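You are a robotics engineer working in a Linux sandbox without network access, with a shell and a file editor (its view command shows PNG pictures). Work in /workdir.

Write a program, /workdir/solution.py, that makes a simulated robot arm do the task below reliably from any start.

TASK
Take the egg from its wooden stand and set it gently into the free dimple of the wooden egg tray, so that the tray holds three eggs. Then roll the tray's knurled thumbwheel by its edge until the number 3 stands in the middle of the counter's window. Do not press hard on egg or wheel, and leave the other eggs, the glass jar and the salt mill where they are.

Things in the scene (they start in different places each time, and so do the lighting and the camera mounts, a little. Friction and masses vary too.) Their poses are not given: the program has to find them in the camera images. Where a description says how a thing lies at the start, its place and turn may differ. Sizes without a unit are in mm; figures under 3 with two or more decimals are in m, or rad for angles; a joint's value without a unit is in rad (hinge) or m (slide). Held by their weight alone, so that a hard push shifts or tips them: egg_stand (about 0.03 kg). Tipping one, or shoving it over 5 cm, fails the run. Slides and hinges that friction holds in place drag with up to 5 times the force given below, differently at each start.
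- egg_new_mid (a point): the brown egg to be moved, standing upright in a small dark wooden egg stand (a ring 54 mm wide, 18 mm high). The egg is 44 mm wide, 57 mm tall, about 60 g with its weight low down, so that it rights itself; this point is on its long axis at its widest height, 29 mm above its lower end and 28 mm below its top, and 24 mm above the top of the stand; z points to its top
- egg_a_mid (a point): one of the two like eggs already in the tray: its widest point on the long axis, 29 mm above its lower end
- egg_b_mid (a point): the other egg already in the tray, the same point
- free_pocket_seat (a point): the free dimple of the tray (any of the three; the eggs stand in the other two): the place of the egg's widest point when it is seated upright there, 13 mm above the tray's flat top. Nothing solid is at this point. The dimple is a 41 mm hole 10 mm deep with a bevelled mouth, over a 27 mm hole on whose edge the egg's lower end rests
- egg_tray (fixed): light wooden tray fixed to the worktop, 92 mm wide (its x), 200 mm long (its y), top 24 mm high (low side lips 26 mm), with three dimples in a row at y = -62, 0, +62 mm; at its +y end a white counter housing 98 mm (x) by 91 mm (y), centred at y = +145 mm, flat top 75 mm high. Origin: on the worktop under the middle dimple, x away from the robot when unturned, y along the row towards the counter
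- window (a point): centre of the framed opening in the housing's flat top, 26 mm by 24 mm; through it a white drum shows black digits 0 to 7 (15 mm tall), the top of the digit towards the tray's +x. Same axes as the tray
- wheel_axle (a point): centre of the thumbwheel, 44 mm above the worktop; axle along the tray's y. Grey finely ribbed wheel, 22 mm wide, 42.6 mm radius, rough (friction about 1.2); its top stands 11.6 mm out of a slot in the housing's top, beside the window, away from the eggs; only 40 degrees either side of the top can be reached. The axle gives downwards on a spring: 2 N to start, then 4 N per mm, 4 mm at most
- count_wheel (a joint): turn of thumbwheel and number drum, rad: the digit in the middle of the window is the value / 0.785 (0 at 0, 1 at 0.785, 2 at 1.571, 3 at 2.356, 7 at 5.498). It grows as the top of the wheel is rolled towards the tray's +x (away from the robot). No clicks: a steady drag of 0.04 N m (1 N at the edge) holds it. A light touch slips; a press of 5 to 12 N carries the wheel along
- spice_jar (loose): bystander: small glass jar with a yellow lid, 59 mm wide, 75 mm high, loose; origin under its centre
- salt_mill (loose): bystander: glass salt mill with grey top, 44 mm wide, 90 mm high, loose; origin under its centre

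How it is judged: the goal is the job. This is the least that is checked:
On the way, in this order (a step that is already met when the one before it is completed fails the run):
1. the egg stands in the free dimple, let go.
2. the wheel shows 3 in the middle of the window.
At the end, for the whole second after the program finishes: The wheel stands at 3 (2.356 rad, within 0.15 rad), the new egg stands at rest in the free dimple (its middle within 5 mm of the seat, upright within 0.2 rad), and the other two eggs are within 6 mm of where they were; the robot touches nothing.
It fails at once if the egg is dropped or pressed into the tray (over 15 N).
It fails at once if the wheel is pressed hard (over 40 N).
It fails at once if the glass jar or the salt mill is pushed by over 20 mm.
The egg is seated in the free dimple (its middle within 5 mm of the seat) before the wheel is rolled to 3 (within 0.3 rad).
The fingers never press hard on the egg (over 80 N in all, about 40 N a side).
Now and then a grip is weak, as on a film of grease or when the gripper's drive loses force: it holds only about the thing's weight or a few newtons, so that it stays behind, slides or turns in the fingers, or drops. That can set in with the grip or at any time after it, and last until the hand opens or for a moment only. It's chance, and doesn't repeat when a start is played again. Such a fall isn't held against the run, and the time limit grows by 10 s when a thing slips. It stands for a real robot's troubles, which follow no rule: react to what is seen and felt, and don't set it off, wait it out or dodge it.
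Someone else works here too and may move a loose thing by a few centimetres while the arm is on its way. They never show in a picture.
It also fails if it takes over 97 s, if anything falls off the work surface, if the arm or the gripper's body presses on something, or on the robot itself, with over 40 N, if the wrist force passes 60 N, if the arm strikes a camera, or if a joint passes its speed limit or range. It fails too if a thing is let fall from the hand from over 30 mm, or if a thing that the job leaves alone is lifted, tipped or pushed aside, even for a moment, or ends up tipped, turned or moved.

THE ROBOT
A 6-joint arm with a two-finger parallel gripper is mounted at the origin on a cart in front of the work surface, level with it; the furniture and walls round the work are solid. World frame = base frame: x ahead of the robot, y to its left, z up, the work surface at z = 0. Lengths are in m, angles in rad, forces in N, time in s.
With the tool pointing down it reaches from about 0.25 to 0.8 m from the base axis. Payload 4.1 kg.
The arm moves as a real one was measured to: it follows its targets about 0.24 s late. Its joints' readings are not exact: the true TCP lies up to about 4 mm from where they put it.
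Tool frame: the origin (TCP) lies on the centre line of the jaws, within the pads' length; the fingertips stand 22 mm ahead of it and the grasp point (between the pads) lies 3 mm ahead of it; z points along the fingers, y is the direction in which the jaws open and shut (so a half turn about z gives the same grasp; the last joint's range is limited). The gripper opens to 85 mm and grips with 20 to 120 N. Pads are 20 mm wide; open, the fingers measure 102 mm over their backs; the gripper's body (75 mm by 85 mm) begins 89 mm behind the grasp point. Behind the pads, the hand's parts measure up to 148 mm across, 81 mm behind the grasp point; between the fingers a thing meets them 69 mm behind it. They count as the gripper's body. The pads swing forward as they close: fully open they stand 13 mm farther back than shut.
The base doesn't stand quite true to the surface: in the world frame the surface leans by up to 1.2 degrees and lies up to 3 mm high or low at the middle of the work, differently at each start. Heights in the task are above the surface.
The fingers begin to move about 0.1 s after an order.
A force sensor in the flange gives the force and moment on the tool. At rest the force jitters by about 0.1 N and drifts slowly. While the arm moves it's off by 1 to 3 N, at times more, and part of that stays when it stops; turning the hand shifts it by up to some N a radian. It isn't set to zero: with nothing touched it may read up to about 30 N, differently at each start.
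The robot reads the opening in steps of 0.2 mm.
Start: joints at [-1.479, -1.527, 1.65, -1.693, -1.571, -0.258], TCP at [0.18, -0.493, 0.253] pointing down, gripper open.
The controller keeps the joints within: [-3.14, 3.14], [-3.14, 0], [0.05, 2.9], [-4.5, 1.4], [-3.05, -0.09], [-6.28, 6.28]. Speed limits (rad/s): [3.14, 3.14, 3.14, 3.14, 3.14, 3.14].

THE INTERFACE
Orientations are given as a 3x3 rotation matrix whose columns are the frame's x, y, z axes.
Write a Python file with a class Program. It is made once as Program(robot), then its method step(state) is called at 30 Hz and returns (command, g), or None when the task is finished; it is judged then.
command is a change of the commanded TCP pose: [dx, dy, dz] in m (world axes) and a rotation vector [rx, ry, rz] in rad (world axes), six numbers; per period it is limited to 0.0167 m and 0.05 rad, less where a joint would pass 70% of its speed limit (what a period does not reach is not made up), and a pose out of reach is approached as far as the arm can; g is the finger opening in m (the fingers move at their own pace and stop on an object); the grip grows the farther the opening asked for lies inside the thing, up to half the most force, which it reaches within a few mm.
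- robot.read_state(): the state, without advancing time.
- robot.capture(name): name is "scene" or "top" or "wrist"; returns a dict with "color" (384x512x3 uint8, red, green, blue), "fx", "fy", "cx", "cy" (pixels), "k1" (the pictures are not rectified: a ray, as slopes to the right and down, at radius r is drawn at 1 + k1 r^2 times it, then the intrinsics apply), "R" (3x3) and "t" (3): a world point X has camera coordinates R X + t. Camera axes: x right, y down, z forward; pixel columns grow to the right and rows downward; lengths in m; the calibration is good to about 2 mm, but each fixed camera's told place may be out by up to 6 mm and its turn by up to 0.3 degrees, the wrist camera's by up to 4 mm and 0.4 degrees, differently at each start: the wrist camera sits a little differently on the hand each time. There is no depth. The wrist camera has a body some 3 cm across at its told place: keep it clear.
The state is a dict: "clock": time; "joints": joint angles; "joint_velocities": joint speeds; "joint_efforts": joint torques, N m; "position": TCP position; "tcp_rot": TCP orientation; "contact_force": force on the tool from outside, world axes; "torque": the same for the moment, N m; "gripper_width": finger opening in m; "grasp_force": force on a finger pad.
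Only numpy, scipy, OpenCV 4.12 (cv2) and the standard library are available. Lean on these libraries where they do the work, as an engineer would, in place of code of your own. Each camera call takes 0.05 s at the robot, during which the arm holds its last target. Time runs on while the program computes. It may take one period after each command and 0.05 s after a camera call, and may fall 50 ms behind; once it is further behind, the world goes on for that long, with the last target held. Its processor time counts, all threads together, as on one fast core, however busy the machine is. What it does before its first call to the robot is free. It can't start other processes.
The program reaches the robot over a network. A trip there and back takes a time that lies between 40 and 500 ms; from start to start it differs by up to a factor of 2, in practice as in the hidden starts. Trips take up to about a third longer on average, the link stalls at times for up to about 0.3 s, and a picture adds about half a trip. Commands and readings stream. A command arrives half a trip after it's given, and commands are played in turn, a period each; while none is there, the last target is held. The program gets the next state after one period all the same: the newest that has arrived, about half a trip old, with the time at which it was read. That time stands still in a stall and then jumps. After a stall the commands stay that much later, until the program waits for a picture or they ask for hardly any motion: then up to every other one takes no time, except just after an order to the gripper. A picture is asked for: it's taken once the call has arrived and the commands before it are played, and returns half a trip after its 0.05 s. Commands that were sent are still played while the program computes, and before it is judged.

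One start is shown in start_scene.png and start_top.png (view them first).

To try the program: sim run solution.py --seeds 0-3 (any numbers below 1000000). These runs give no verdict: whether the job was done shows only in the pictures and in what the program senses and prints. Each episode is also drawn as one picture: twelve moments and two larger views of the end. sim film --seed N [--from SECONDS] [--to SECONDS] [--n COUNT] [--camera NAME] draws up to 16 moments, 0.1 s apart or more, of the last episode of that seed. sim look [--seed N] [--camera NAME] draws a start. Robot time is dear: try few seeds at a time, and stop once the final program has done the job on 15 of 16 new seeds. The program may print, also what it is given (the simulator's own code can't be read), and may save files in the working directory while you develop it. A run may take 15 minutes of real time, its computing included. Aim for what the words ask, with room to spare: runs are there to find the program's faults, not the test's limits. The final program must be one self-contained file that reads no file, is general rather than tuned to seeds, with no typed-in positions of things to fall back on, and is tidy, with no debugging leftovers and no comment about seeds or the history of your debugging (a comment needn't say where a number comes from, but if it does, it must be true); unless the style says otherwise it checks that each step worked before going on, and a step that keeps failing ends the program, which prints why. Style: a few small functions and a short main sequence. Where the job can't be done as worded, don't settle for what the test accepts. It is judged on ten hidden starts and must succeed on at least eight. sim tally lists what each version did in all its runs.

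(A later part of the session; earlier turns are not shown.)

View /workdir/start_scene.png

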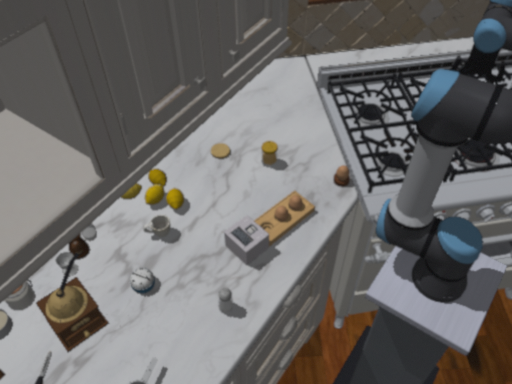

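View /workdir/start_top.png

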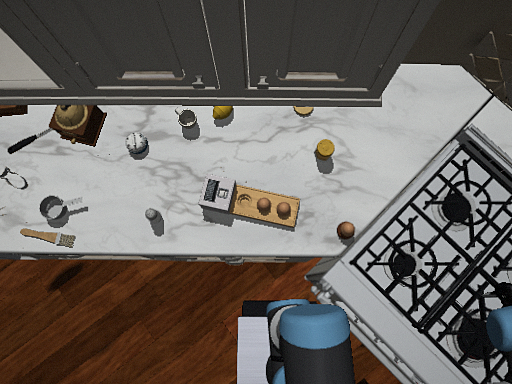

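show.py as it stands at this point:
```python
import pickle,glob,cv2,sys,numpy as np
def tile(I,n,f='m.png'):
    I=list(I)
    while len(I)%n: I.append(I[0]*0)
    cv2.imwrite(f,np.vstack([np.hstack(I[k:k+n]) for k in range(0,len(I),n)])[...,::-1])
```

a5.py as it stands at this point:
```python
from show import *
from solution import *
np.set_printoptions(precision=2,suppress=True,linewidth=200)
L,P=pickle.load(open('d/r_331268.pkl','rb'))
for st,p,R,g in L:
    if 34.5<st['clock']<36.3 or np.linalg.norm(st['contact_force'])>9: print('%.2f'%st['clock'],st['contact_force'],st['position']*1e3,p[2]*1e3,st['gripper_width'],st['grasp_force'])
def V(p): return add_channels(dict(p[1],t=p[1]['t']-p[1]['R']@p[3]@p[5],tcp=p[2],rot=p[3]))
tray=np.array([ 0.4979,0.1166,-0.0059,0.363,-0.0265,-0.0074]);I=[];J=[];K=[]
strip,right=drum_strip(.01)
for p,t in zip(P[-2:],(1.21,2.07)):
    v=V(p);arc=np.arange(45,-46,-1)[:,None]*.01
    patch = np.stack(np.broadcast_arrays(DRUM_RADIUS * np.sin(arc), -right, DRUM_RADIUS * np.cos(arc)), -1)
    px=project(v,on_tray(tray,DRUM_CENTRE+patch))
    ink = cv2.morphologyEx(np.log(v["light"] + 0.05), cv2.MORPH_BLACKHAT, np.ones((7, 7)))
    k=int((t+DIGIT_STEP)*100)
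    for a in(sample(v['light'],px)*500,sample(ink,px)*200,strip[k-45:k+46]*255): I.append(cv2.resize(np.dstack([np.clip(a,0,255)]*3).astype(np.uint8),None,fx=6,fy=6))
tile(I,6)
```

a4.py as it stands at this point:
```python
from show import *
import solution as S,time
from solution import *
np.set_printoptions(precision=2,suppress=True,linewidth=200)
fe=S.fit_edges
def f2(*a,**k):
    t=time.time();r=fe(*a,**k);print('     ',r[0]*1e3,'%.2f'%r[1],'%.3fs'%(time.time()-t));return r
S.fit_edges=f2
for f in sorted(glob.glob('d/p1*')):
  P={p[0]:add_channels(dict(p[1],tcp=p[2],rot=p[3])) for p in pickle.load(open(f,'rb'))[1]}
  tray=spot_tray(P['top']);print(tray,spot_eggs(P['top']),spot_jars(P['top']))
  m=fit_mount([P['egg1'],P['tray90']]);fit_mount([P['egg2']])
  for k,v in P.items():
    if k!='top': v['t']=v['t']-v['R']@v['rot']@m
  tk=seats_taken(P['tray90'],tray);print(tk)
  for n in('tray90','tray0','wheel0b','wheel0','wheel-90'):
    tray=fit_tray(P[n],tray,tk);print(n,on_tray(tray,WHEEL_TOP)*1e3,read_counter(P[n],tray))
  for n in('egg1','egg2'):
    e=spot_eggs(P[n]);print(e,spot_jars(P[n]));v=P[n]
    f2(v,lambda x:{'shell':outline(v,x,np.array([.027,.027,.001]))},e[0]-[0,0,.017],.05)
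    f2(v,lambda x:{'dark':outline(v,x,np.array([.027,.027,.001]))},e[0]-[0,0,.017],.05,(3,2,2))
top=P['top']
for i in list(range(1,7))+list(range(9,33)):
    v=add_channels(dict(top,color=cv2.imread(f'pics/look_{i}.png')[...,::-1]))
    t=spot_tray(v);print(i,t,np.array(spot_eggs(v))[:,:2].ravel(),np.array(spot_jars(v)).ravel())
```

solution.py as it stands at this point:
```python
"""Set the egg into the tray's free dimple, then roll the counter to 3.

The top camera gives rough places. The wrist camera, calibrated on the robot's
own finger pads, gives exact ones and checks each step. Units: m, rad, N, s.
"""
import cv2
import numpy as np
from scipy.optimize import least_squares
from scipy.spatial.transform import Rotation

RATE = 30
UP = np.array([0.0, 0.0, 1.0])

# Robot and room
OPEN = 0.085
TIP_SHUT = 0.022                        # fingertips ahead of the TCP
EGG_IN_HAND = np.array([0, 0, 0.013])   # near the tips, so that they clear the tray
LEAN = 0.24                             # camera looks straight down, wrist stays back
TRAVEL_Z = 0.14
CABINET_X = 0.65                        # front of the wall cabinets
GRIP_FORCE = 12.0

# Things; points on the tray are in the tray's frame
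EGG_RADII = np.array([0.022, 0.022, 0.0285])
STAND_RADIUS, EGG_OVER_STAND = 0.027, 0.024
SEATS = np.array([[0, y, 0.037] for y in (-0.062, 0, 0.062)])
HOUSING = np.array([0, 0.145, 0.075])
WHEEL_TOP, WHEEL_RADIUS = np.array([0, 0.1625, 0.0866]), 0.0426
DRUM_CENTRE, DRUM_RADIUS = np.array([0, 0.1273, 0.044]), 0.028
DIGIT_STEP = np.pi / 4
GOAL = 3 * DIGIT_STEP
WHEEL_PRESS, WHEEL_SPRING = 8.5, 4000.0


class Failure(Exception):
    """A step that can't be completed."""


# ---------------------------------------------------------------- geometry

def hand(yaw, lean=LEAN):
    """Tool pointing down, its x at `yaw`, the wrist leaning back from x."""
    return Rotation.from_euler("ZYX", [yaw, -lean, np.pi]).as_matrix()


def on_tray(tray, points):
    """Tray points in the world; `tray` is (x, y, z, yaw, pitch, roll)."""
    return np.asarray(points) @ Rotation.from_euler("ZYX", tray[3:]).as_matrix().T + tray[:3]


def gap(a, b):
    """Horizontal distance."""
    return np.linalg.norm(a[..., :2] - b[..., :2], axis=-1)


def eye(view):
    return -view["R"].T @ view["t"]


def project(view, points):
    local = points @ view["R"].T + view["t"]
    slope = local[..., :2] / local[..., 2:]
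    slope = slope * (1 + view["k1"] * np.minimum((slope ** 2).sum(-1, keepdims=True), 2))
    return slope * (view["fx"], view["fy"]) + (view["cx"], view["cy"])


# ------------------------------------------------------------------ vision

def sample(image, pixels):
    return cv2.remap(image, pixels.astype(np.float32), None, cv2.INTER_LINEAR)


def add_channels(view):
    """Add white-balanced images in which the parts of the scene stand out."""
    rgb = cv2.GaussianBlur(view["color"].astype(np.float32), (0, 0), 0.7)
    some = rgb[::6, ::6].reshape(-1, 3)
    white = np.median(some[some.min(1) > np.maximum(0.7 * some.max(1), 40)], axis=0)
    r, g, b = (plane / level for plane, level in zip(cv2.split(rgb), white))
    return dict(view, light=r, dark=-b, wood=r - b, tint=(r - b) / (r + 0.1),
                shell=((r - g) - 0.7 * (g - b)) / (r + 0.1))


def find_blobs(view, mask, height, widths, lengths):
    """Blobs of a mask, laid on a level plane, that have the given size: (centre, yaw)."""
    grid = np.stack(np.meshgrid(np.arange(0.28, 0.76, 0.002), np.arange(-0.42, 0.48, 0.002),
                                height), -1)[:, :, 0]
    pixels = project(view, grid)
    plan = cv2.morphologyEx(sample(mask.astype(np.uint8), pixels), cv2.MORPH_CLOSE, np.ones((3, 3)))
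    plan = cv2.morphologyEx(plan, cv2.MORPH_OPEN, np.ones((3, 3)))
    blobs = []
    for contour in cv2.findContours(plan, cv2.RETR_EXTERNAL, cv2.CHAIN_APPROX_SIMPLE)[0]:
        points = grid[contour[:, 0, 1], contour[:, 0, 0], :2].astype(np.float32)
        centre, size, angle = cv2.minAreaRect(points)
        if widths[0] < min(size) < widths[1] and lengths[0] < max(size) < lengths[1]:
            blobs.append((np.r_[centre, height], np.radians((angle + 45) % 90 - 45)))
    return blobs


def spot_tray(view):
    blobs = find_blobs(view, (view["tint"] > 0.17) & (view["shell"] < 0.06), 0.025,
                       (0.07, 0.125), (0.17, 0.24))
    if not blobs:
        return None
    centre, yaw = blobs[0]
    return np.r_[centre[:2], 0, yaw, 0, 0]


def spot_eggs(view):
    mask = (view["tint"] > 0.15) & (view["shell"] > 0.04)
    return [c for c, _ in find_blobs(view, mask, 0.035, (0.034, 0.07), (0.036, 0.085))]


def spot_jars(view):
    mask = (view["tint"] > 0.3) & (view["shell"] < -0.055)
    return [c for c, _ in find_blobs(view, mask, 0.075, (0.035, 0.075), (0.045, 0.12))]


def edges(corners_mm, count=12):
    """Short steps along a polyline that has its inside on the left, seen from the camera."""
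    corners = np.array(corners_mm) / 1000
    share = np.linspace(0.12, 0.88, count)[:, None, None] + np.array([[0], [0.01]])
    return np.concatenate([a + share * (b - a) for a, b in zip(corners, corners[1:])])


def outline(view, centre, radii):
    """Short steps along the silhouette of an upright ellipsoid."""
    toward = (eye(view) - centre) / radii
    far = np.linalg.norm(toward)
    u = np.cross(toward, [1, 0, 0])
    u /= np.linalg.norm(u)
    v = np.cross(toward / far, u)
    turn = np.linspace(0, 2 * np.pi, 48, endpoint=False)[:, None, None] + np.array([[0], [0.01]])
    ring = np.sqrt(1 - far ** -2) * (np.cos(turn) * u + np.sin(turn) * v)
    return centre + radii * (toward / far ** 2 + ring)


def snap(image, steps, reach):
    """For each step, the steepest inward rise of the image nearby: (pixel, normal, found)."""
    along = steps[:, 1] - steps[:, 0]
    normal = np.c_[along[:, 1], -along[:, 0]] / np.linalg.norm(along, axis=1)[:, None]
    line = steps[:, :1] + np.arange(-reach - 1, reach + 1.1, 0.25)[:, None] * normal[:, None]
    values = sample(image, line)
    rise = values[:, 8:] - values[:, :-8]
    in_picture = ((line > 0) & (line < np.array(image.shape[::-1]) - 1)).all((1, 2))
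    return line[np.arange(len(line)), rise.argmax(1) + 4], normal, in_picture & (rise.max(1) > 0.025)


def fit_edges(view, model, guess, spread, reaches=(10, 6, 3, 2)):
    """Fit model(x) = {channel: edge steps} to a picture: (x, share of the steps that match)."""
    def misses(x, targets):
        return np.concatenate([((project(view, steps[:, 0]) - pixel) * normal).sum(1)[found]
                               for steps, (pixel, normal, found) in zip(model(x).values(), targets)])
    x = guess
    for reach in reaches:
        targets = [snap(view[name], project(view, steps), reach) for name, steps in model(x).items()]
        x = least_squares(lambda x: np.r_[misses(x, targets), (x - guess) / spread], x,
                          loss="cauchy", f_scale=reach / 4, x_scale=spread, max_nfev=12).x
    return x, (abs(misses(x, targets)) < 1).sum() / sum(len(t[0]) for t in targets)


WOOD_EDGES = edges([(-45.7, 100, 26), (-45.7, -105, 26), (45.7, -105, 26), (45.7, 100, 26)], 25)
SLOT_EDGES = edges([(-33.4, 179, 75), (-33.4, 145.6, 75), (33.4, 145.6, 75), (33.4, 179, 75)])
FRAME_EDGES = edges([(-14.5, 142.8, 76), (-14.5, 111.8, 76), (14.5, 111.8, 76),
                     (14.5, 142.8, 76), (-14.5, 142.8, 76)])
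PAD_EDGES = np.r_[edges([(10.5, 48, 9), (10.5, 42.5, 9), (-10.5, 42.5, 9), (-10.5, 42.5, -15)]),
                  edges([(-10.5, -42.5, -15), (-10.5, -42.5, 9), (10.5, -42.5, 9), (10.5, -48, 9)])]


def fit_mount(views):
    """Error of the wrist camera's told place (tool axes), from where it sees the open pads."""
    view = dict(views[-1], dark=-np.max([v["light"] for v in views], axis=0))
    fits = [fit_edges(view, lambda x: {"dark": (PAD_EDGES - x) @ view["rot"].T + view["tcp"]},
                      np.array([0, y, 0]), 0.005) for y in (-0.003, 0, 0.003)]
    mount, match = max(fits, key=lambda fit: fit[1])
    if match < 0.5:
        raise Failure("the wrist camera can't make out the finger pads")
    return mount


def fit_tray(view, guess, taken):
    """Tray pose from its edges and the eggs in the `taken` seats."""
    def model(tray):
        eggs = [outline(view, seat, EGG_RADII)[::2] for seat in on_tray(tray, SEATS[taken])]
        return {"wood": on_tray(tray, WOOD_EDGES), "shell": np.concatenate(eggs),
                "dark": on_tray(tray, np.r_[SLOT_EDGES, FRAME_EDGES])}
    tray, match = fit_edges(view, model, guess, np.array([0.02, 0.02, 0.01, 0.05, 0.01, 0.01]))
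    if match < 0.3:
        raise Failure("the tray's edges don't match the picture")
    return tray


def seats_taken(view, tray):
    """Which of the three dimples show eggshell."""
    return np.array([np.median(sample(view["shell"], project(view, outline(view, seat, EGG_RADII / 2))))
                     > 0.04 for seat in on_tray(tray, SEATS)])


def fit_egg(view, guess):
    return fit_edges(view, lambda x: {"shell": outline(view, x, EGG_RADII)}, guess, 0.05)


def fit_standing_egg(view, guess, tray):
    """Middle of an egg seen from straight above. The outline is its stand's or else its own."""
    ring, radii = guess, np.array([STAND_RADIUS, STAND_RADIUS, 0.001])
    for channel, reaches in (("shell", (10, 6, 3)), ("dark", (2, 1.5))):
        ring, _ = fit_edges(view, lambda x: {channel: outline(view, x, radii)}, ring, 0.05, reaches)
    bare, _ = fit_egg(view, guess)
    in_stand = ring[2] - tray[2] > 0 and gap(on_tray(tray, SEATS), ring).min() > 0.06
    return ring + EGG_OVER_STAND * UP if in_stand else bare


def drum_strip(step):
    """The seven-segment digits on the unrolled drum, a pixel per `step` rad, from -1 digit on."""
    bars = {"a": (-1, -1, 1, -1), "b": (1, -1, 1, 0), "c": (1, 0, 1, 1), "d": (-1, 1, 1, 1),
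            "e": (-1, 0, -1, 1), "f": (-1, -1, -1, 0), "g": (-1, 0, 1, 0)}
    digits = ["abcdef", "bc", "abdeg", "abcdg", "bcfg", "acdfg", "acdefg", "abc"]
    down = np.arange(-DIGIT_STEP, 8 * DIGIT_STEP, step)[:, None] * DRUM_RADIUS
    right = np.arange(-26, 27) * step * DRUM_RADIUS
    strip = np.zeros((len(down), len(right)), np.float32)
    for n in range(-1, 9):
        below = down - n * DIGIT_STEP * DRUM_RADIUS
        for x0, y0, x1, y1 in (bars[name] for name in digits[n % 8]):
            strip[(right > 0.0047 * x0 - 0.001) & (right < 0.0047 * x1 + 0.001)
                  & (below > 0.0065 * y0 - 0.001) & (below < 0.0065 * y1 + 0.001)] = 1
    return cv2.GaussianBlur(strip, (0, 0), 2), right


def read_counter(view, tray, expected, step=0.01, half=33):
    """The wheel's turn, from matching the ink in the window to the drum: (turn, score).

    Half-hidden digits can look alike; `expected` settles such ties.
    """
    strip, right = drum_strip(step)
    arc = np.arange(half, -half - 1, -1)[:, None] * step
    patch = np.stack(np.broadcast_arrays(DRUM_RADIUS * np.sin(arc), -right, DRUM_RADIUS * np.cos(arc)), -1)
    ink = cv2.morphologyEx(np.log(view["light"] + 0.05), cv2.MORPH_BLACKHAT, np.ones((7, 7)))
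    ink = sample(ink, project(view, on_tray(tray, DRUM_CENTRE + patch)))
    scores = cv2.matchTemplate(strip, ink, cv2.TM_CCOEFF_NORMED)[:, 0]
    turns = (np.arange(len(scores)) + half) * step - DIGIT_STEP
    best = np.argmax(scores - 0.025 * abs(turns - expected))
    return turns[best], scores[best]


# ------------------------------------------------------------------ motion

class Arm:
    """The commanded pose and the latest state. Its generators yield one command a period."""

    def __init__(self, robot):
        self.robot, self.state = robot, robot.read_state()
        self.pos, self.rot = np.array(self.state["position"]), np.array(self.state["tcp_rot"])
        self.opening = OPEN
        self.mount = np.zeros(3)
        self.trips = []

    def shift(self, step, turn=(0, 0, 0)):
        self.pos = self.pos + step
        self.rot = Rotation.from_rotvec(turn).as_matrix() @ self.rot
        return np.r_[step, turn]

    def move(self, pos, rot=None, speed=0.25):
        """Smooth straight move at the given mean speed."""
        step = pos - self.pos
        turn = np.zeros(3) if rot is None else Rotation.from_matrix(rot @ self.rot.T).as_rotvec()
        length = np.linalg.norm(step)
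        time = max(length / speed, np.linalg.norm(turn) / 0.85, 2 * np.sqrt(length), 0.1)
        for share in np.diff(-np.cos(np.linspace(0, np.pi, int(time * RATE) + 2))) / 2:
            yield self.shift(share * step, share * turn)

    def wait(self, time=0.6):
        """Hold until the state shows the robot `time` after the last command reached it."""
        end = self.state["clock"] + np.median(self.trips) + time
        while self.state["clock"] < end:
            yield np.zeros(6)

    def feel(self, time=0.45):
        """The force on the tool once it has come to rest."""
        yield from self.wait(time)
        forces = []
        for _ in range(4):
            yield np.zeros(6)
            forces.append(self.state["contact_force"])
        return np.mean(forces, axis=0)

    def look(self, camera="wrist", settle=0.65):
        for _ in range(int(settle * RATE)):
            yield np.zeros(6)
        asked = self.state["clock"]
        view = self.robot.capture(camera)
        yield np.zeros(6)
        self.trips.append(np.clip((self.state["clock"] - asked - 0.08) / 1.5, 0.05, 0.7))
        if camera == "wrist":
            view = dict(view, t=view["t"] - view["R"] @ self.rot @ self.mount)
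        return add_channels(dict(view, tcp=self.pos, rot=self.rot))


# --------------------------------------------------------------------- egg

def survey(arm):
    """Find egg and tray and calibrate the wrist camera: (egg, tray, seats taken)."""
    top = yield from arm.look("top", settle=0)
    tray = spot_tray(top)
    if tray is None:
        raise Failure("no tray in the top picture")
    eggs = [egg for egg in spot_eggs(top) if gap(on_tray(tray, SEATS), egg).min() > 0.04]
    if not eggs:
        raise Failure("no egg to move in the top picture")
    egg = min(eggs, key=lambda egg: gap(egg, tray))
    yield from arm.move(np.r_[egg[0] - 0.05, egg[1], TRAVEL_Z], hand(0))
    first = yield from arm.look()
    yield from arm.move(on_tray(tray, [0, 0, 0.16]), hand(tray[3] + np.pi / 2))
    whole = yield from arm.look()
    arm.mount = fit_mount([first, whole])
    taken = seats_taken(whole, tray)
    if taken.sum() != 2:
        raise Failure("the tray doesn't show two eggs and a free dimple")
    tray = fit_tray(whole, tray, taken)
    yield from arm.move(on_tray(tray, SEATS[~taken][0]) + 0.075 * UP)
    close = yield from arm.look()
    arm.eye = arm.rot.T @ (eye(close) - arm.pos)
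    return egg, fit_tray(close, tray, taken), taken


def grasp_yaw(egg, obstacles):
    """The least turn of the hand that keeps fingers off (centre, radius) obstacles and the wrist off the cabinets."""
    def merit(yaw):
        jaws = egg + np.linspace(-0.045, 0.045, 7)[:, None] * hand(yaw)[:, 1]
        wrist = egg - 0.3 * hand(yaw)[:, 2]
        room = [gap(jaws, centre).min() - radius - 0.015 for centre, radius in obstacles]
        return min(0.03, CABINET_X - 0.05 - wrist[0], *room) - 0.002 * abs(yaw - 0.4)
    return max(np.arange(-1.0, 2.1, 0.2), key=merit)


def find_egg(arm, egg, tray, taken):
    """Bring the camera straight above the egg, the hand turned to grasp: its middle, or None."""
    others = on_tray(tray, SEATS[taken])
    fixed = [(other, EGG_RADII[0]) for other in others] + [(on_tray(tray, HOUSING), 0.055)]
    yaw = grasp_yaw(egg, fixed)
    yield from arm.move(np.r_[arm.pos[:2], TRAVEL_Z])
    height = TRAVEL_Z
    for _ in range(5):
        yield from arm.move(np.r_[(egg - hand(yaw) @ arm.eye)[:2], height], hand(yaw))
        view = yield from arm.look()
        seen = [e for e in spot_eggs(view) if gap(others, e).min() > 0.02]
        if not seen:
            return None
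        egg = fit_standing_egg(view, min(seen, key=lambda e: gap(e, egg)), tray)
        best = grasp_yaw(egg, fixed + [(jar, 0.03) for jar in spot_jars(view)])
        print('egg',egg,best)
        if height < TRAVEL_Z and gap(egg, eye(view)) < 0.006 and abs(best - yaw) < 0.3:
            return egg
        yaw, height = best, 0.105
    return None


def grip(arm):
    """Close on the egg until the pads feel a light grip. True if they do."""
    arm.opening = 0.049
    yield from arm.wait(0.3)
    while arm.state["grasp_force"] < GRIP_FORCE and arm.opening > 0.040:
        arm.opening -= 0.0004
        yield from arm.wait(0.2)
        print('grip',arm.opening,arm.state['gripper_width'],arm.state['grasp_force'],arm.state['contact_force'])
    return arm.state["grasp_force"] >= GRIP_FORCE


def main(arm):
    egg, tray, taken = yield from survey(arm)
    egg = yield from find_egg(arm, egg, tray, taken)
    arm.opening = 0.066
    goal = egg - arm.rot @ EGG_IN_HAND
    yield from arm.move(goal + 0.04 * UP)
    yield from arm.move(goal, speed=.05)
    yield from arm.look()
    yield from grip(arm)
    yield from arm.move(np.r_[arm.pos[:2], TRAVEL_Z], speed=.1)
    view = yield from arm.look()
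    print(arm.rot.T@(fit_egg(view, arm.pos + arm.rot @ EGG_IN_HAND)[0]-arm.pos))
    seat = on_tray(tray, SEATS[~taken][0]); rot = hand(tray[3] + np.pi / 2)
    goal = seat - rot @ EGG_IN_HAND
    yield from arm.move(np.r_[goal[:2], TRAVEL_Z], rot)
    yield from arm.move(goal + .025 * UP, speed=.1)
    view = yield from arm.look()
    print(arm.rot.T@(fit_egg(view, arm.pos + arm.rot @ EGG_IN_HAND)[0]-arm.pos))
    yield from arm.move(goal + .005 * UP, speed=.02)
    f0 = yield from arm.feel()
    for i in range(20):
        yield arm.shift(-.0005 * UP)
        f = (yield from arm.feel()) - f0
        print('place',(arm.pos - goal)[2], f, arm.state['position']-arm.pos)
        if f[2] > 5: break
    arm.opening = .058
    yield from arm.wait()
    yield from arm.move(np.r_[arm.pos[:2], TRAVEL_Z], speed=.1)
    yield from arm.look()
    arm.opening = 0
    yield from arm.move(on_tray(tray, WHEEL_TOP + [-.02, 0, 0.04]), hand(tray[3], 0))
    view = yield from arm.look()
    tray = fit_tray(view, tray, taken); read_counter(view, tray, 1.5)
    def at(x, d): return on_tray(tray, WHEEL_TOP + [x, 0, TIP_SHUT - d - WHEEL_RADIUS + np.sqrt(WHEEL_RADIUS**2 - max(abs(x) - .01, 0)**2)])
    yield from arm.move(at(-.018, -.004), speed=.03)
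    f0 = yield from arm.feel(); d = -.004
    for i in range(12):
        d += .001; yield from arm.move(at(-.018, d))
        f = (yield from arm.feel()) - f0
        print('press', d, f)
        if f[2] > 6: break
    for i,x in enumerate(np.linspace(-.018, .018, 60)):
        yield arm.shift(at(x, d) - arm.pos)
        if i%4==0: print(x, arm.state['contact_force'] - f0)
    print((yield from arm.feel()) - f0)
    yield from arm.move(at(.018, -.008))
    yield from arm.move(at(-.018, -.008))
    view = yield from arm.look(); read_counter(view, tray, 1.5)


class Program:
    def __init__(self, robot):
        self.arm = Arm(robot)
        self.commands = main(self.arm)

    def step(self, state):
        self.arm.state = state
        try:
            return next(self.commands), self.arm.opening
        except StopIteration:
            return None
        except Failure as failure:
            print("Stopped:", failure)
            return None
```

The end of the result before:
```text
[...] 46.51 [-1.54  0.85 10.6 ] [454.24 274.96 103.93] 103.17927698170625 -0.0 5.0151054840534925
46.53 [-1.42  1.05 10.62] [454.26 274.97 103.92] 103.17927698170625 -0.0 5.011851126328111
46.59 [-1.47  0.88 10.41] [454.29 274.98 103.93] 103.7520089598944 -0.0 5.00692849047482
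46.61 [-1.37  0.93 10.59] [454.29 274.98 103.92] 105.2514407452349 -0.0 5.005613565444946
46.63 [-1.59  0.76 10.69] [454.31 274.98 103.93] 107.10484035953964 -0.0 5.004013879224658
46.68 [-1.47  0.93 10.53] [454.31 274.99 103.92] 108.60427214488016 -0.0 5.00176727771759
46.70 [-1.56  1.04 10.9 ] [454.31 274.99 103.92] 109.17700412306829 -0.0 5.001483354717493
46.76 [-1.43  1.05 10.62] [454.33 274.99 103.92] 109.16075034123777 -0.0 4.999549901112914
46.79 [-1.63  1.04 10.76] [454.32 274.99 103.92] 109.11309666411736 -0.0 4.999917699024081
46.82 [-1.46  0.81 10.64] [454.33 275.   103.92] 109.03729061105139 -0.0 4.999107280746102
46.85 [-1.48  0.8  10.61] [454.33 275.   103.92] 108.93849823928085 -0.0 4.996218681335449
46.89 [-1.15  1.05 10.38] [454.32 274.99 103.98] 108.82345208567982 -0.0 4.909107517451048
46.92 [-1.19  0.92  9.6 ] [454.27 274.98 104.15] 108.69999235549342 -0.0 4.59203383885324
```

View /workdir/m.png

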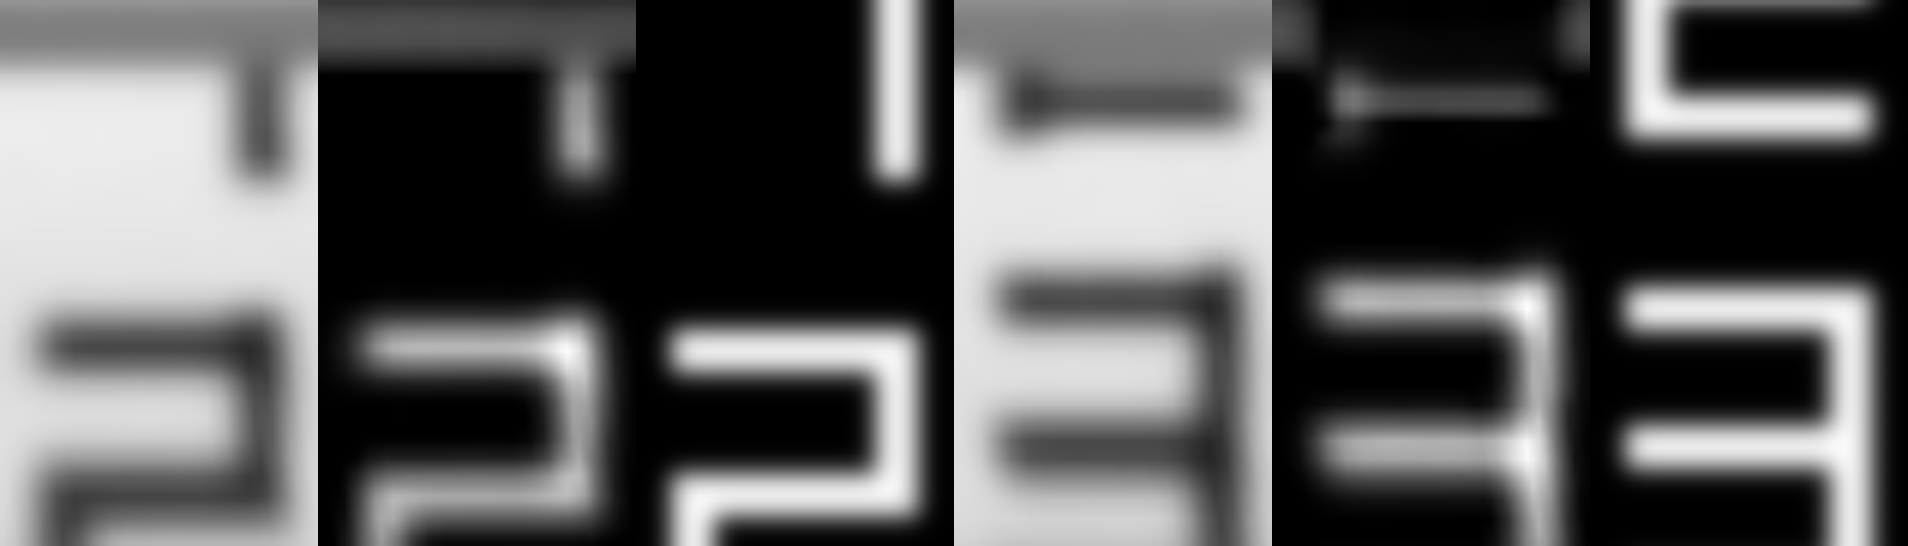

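```bash
cd /workdir; python3 - <<'E'
s=open('solution.py').read()
s=s[:s.index('# ------------------------------------------------------------------ motion')]
def rep(a,b):
    global s
    assert a in s,a
    s=s.replace(a,b)
rep('GRIP_FORCE = 12.0','GRIP_FORCE = 6.0                        # least force on a pad')
rep('EGG_RADII = np.array([0.022, 0.022, 0.0285])','EGG_RADII = np.array([0.0216, 0.0216, 0.028])   # as the shaded outline shows')
rep('8.5, 4000.0','9.0, 3200.0     # the axle\'s spring in series with the arm')
rep('''PAD_EDGES = np.r_[edges([(10.5, 48, 9), (10.5, 42.5, 9), (-10.5, 42.5, 9), (-10.5, 42.5, -15)]),
                  edges([(-10.5, -42.5, -15), (-10.5, -42.5, 9), (10.5, -42.5, 9), (10.5, -48, 9)])]''',
'''# The open pads in the tool frame; their z is set so that seen and touched heights agree.
PAD_EDGES = np.r_[edges([(10.5, 48, 4), (10.5, 42.5, 4), (-10.5, 42.5, 4), (-10.5, 42.5, -20)]),
                  edges([(-10.5, -42.5, -20), (-10.5, -42.5, 4), (10.5, -42.5, 4), (10.5, -48, 4)])]''')
rep('''cv2.MORPH_CLOSE, np.ones((3, 3)))
    plan = cv2.morphologyEx(plan, cv2.MORPH_OPEN, np.ones((3, 3)))''','''cv2.MORPH_CLOSE, disc(9))
    plan = cv2.morphologyEx(plan, cv2.MORPH_OPEN, disc(13))     # also drops the empty stand's ring''')
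rep('''def add_channels''','''def disc(size):
    return cv2.getStructuringElement(cv2.MORPH_ELLIPSE, (size, size))


def add_channels''')
rep('''def project(''','''def remount(view, mount):
    """A wrist picture with its camera shifted by `mount` (tool axes)."""
    return dict(view, t=view["t"] - view["R"] @ view["rot"] @ mount)


def project(''')
a=s.index('def seats_taken');b=s.index('def drum_strip')
s=s[:a]+'''def shows_egg(view, centre, size=0.5):
    """Whether eggshell fills an egg's outline, shrunk to `size`, at this place."""
    shell = sample(view["shell"], project(view, outline(view, centre, size * EGG_RADII)))
    return np.mean(shell > 0.04) > 0.8


def fit_egg(view, guess):
    """Middle of a bare egg; its distance follows from the outline's size."""
    return fit_edges(view, lambda x: {"shell": outline(view, x, EGG_RADII)}, guess, 0.05)[0]


def fit_standing_egg(view, guess, tray):
    """Middle of an egg seen from straight above. The outline is its stand's or else its own."""
    ring, radii = guess, np.array([STAND_RADIUS, STAND_RADIUS, 0.001])
    for channel, reaches in (("shell", (10, 6, 3)), ("dark", (2, 1.5))):
        ring, _ = fit_edges(view, lambda x: {channel: outline(view, x, radii)}, ring, 0.05, reaches)
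    in_stand = ring[2] > tray[2] - 0.004 and gap(on_tray(tray, SEATS), ring).min() > 0.06
    return ring + EGG_OVER_STAND * UP if in_stand else fit_egg(view, guess)


'''+s[b:]
a=s.index('def read_counter')
s=s[:a]+'''def read_counter(view, tray, expected, step=0.01):
    """The wheel's turn, from matching the ink in the window to the drum: (turn, score).

    Half-hidden digits can look alike; `expected` settles such ties.
    """
    strip, right = drum_strip(step)
    arc = np.arange(0.33, -0.41, -step)[:, None]
    patch = np.stack(np.broadcast_arrays(DRUM_RADIUS * np.sin(arc), -right, DRUM_RADIUS * np.cos(arc)), -1)
    light = sample(view["light"], project(view, on_tray(tray, DRUM_CENTRE + patch)))
    ink = cv2.morphologyEx(np.log(light + 0.05), cv2.MORPH_BLACKHAT, np.ones((25, 25)))
    scores = cv2.matchTemplate(strip, ink[:, 3:-3], cv2.TM_CCOEFF_NORMED).max(1)
    turns = np.arange(len(scores)) * step + arc[0] - DIGIT_STEP
    best = np.argmax(scores - 0.025 * abs(turns - expected))
    return turns[best], scores[best]


'''
rep('np.arange(-26, 27)','np.arange(-30, 31)')
s+='''# ------------------------------------------------------------------ motion

class Arm:
    """The commanded pose and the latest state. Its generators yield one command a period."""

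    def __init__(self, robot):
        self.robot, self.state = robot, robot.read_state()
        self.pos, self.rot = np.array(self.state["position"]), np.array(self.state["tcp_rot"])
        self.home = self.pos, self.rot
        self.opening = OPEN
        self.mount = np.zeros(3)    # error of the wrist camera's told place, tool axes
        self.eye = None             # its place in the tool frame
        self.trips = []             # network round trips, timed on the camera calls

    def shift(self, step, turn=(0, 0, 0)):
        self.pos = self.pos + step
        self.rot = Rotation.from_rotvec(turn).as_matrix() @ self.rot
        return np.r_[step, turn]

    def move(self, pos, rot=None, speed=0.25, unless=lambda: False):
        """Smooth straight move at the given mean speed. False if `unless` cut it short."""
        step = pos - self.pos
        turn = np.zeros(3) if rot is None else Rotation.from_matrix(rot @ self.rot.T).as_rotvec()
        length = np.linalg.norm(step)
        time = max(length / speed, np.linalg.norm(turn) / 0.85, 2 * np.sqrt(length))
        for share in np.diff(-np.cos(np.linspace(0, np.pi, int(time * RATE) + 2))) / 2:
            if unless():
                return False
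            yield self.shift(share * step, share * turn)
        return True

    def rise(self, **options):
        return (yield from self.move(np.r_[self.pos[:2], TRAVEL_Z], speed=0.1, **options))

    def wait(self, time):
        """Hold until the state shows the robot `time` after the last command reached it."""
        end = self.state["clock"] + np.median(self.trips) + time
        while self.state["clock"] < end:
            yield np.zeros(6)

    def fingers(self, opening, time):
        """Bring the fingers to an opening gradually."""
        for self.opening in np.linspace(self.opening, opening, int(time * RATE) + 2):
            yield np.zeros(6)
        yield from self.wait(0.25)

    def feel(self, time=0.35):
        """The force on the tool once it has come to rest."""
        yield from self.wait(time)
        forces = []
        for _ in range(4):
            yield np.zeros(6)
            forces.append(self.state["contact_force"])
        return np.mean(forces, axis=0)

    def look(self, camera="wrist", settle=0.7):
        for _ in range(int(settle * RATE)):
            yield np.zeros(6)
        asked = self.state["clock"]
        view = dict(self.robot.capture(camera), tcp=self.pos, rot=self.rot)
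        yield np.zeros(6)
        self.trips.append(np.clip((self.state["clock"] - asked - 0.08) / 1.5, 0.05, 0.8))
        if camera == "wrist":
            view = remount(view, self.mount)
            self.eye = self.rot.T @ (eye(view) - self.pos)
        return add_channels(view)

    def bump_test(self, limit=7.0):
        """A test that tells whether the tool has since been pushed upwards."""
        level = self.state["contact_force"][2]
        return lambda: self.state["contact_force"][2] > level + limit

    def empty(self):
        return self.state["grasp_force"] < 0.05


# --------------------------------------------------------------------- egg

def egg_to_move(view, others, near):
    """The egg nearest to `near` that is not at one of the `others` places, or None."""
    eggs = [egg for egg in spot_eggs(view) if gap(others, egg).min() > 0.028]
    return min(eggs, key=lambda egg: gap(egg, near), default=None)


def survey(arm):
    """Find egg and tray and calibrate the wrist camera: (egg, tray, seats taken)."""
    top = yield from arm.look("top", settle=0)
    tray = spot_tray(top)
    egg = egg_to_move(top, on_tray(tray, SEATS), tray)
    if egg is None:
        raise Failure("no egg to move in the top picture")
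    yield from arm.move(np.r_[egg[0] - 0.05, egg[1], TRAVEL_Z], hand(0))
    over_egg = yield from arm.look(settle=0.4)
    yield from arm.move(on_tray(tray, [0, 0, 0.16]), hand(tray[3] + np.pi / 2))
    view = yield from arm.look()
    arm.mount = fit_mount([over_egg, view])
    view = remount(view, arm.mount)
    taken = np.array([shows_egg(view, seat, 0.3) for seat in on_tray(tray, SEATS)])
    if taken.sum() != 2:
        raise Failure("the tray doesn't show two eggs and a free dimple")
    return egg, fit_tray(view, tray, taken), taken


def grasp_yaw(egg, obstacles):
    """A turn of the hand that keeps it clear of the (centre, radius) obstacles and the cabinets."""
    def merit(yaw):
        jaws = egg + np.linspace(-0.045, 0.045, 7)[:, None] * hand(yaw)[:, 1]
        wrist = egg - 0.3 * hand(yaw)[:, 2]
        room = [gap(jaws, centre).min() - radius - 0.015 for centre, radius in obstacles]
        return min(0.03, CABINET_X - 0.05 - wrist[0], *room) - 0.002 * abs(yaw - 0.4)
    return max(np.arange(-1.0, 2.1, 0.2), key=merit)


def find_egg(arm, egg, tray, taken):
    """Bring the camera straight above the resting egg, the hand turned to grasp it: its middle."""
    others = on_tray(tray, SEATS[taken])
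    obstacles = [(other, EGG_RADII[0]) for other in others] + [(on_tray(tray, HOUSING), 0.055)]
    height = TRAVEL_Z
    for _ in range(8):
        yaw = grasp_yaw(egg, obstacles)
        yield from arm.move(np.r_[(egg - hand(yaw) @ arm.eye)[:2], height], hand(yaw))
        view = yield from arm.look()
        obstacles += [(jar, 0.03) for jar in spot_jars(view)]
        before, egg = egg, egg_to_move(view, others, egg)
        if egg is None:
            yield from arm.rise()
            yield from arm.move(*arm.home)
            egg, height = egg_to_move((yield from arm.look("top")), others, before), TRAVEL_Z
            if egg is None:
                raise Failure("the egg is nowhere to be seen")
            continue
        egg = fit_standing_egg(view, egg, tray)
        if height < TRAVEL_Z and gap(egg, before) < 0.004 and abs(grasp_yaw(egg, obstacles) - yaw) < 0.3:
            return egg
        height = 0.115
    raise Failure("the egg doesn't keep still")


def pick(arm, egg):
    """Take a light grip on the egg. True if the pads feel it."""
    arm.opening = 0.066
    goal = egg - arm.rot @ EGG_IN_HAND
    bumped = arm.bump_test()
    yield from arm.move(goal + 0.045 * UP)
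    if not (yield from arm.move(goal, speed=0.05, unless=bumped)):
        return False
    if not shows_egg((yield from arm.look(settle=0.5)), egg, 0.7):
        return False
    arm.opening = 0.05
    for opening in (0.0427, 0.042, 0.0413):
        yield from arm.fingers(opening, (arm.opening - opening) / 0.008)
        if arm.state["grasp_force"] > GRIP_FORCE:
            return True
    return False


def carry(arm, tray, taken):
    """Bring the egg over the free dimple, jaws across the row. False as soon as it is lost."""
    rot = hand(tray[3] + np.pi / 2)
    hover = on_tray(tray, SEATS[~taken][0]) - rot @ EGG_IN_HAND + 0.03 * UP
    return ((yield from arm.move(arm.pos + 0.02 * UP, speed=0.03, unless=arm.empty))
            and (yield from arm.rise(unless=arm.empty))
            and (yield from arm.move(np.r_[hover[:2], TRAVEL_Z], rot, speed=0.16, unless=arm.empty))
            and (yield from arm.move(hover, speed=0.06, unless=arm.empty)))


def set_down(arm, tray, taken):
    """Line egg and dimple up in one picture, then lower by feel until the egg is borne."""
    view = yield from arm.look()
    if arm.empty():
        return
    seat = on_tray(fit_tray(view, tray, taken), SEATS[~taken][0])
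    gripped = arm.pos + arm.rot @ EGG_IN_HAND
    egg = fit_egg(view, gripped)
    print('inhand',egg-gripped)
    goal = arm.pos + seat - np.r_[egg[:2], min(egg[2], gripped[2])]
    yield from arm.move(goal + 0.004 * UP, speed=0.02, unless=arm.bump_test(4.0))
    zero = yield from arm.feel(0.55)
    for _ in range(22):
        yield arm.shift(-0.0006 * UP)
        force = (yield from arm.feel()) - zero
        sideways = np.linalg.norm(force[:2])
        if force[2]>.9: print('place',arm.pos-goal,force,arm.state['grasp_force'])
        if arm.empty() or (force[2] > 1.5 and sideways < 0.4 + 0.25 * force[2]):
            return
        if force[2] > 1.5:      # on one side of the dimple: give way towards its middle
            yield arm.shift(np.r_[0.0005 * force[:2] / sideways, 0.0006])


def place_egg(arm, egg, tray, taken):
    """Move the egg into the free dimple, fetching it again if it slips. Returns the tray's pose."""
    for _ in range(4):
        egg = yield from find_egg(arm, egg, tray, taken)
        if gap(egg, on_tray(tray, SEATS[~taken][0])) < 0.004:
            return tray
        if (yield from pick(arm, egg)) and (yield from carry(arm, tray, taken)):
            yield from set_down(arm, tray, taken)
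        else:
            print("The egg is not in the hand; looking for it again.")
        egg = arm.state["position"] + arm.rot @ EGG_IN_HAND
        yield from arm.fingers(max(arm.opening, 0.058), 0.5)
        yield from arm.rise()
        arm.opening = OPEN
    raise Failure("the egg would not go into the dimple")


# ------------------------------------------------------------------- wheel

def on_wheel(tray, x, depth):
    """TCP place at which the shut fingertips, `x` along from the wheel's top, sink it by `depth`."""
    past_tip = max(abs(x) - 0.01, 0)
    drop = WHEEL_RADIUS - np.sqrt(WHEEL_RADIUS ** 2 - past_tip ** 2)
    return on_tray(tray, WHEEL_TOP) + x * hand(tray[3], 0)[:, 0] + (TIP_SHUT - drop - depth) * UP


def stroke(arm, tray, turn, depth):
    """Press on the wheel, starting at `depth`, and roll it by `turn`. Returns the depth used."""
    reach = turn * WHEEL_RADIUS / 2
    yield from arm.move(on_wheel(tray, -reach, -0.009), speed=0.06)
    zero = yield from arm.feel(0.5)
    for _ in range(8):
        yield from arm.move(on_wheel(tray, -reach, depth), speed=0.025)
        press = ((yield from arm.feel(0.45)) - zero)[2]
        print('press',depth,press)
        if abs(press - WHEEL_PRESS) < 1.5:
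            break
        depth += min((WHEEL_PRESS - press) / WHEEL_SPRING, 0.0022)
    else:
        raise Failure("the fingers don't find the wheel")
    for x in -reach * np.cos(np.linspace(0, np.pi, int((0.6 + 1.2 * abs(turn)) * RATE))):
        yield arm.shift(on_wheel(tray, x, depth) - arm.pos)
    yield from arm.wait(0.3)
    yield from arm.move(on_wheel(tray, reach, -0.014), speed=0.04)
    return depth


def set_counter(arm, tray, taken):
    """Read the window and roll the wheel, over again until the 3 stands in the middle."""
    arm.opening = 0.0
    expected, depth = 2 * DIGIT_STEP, -0.002
    for _ in range(9):
        yield from arm.move(on_wheel(tray, -0.025, -0.02), hand(tray[3], 0))
        view = yield from arm.look()
        tray = fit_tray(view, tray, taken)
        value, score = read_counter(view, tray, expected)
        if score < 0.5:
            raise Failure("the counter can't be read")
        if abs(GOAL - value) < 0.05:
            return
        turn = np.clip(GOAL - value, -1.0, 1.0)
        depth = yield from stroke(arm, tray, turn, depth)
        expected = value + turn
    raise Failure("the wheel would not come to 3")


def main(arm):
    egg, tray, taken = yield from survey(arm)
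    yield from place_egg(arm, egg, tray, taken)
    yield from set_counter(arm, tray, taken)
    yield from arm.rise()
    print("Done: three eggs in the tray, counter at 3.")


class Program:
    def __init__(self, robot):
        self.arm = Arm(robot)
        self.commands = main(self.arm)

    def step(self, state):
        self.arm.state = state
        try:
            return next(self.commands), self.arm.opening
        except StopIteration:
            return None
        except Failure as failure:
            print("Stopped:", failure)
            return None
'''
rep('''    if not blobs:
        return None
''','''    if not blobs:
        raise Failure("no tray in the top picture")
''')
rep(" Returns the tray's pose.","")
rep("< 0.004:\n            return tray","< 0.004:\n            return")
open('solution.py','w').write(s)
E
sed -i "s/'fit_egg',/'fit_standing_egg',/" dev_tail.py
cat > a4.py <<'E'
from show import *
from solution import *
np.set_printoptions(precision=3,suppress=True,linewidth=200)
for f in sorted(glob.glob('d/p1*')):
  P={p[0]:add_channels(dict(p[1],tcp=p[2],rot=p[3])) for p in pickle.load(open(f,'rb'))[1]}
  tray=spot_tray(P['top'])
  m=fit_mount([P['egg1'],P['tray90']]);print(m)
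  for k,v in P.items():
    if k!='top': P[k]=remount(v,m)
  tk=np.array([shows_egg(P['tray90'],s,.3) for s in on_tray(tray,SEATS)]);print(tk)
  for n in('tray90','tray0','wheel0b','wheel0','wheel-90'):
    tray=fit_tray(P[n],tray,tk);print(n,on_tray(tray,WHEEL_TOP)*1e3,read_counter(P[n],tray,1.57))
top=P['top']
L,P=pickle.load(open('d/r_331268.pkl','rb'))
def V(p): return add_channels(dict(p[1],t=p[1]['t']-p[1]['R']@p[3]@p[5],tcp=p[2],rot=p[3]))
for p in P[-2:]: print(read_counter(V(p),np.array([ 0.4979,0.1166,-0.0059,0.363,-0.0265,-0.0074]),1.3))
for i in list(range(1,7))+list(range(9,33)):
    v=add_channels(dict(top,color=cv2.imread(f'pics/look_{i}.png')[...,::-1]))
    t=spot_tray(v);print(i,t[[0,1,3]],egg_to_move(v,on_tray(t,SEATS),t))
E
python3 a4.py
```

```text
[ 0.004 -0.001 -0.003]
[False  True  True]
tray90 [513.163 313.41   92.19 ] (np.float64(1.154601836602552), np.float32(0.9324251))
tray0 [510.359 314.096  92.656] (np.float64(1.164601836602552), np.float32(0.94786215))
wheel0b [508.235 313.395  91.442] (np.float64(1.1446018366025519), np.float32(0.9792946))
wheel0 [508.335 314.371  93.009] (np.float64(1.154601836602552), np.float32(0.9513465))
wheel-90 [508.028 315.306  91.127] (np.float64(1.154601836602552), np.float32(0.9597182))
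[ 0.003  0.003 -0.002]
[ True  True False]
tray90 [433.667 311.497  91.167] (np.float64(0.9446018366025519), np.float32(0.9506172))
tray0 [431.537 311.676  92.785] (np.float64(0.9546018366025517), np.float32(0.94930875))
wheel0b [430.678 311.083  92.097] (np.float64(0.9346018366025519), np.float32(0.9762762))
wheel0 [430.226 311.447  91.249] (np.float64(0.9246018366025519), np.float32(0.9610363))
wheel-90 [430.264 311.807  92.2  ] (np.float64(0.9446018366025519), np.float32(0.97735065))
(np.float64(1.2146018366025517), np.float32(0.97227174))
(np.float64(2.074601836602552), np.float32(0.9276356))
1 [0.466 0.159 0.27 ] [ 0.544 -0.188  0.035]
2 [ 0.476  0.145 -0.111] [ 0.576 -0.22   0.035]
3 [0.483 0.105 0.37 ] [ 0.536 -0.259  0.035]
4 [ 0.452  0.103 -0.203] [ 0.561 -0.287  0.035]
5 [ 0.461  0.132 -0.109] [ 0.454 -0.115  0.035]
6 [ 0.546 -0.024 -0.073] [ 0.525 -0.201  0.035]
9 [ 0.467  0.165 -0.167] [ 0.489 -0.065  0.035]
10 [0.429 0.153 0.245] [ 0.531 -0.099  0.035]
11 [0.469 0.058 0.07 ] [ 0.488 -0.159  0.035]
12 [ 0.48   0.076 -0.113] [ 0.437 -0.124  0.035]
Traceback (most recent call last):
  File "/workdir/a4.py", line 19, in <module>
    t=spot_tray(v);print(i,t[[0,1,3]],egg_to_move(v,on_tray(t,SEATS),t))
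  File "/workdir/solution.py", line 112, in spot_tray
    raise Failure("no tray in the top picture")
solution.Failure: no tray in the top picture
```

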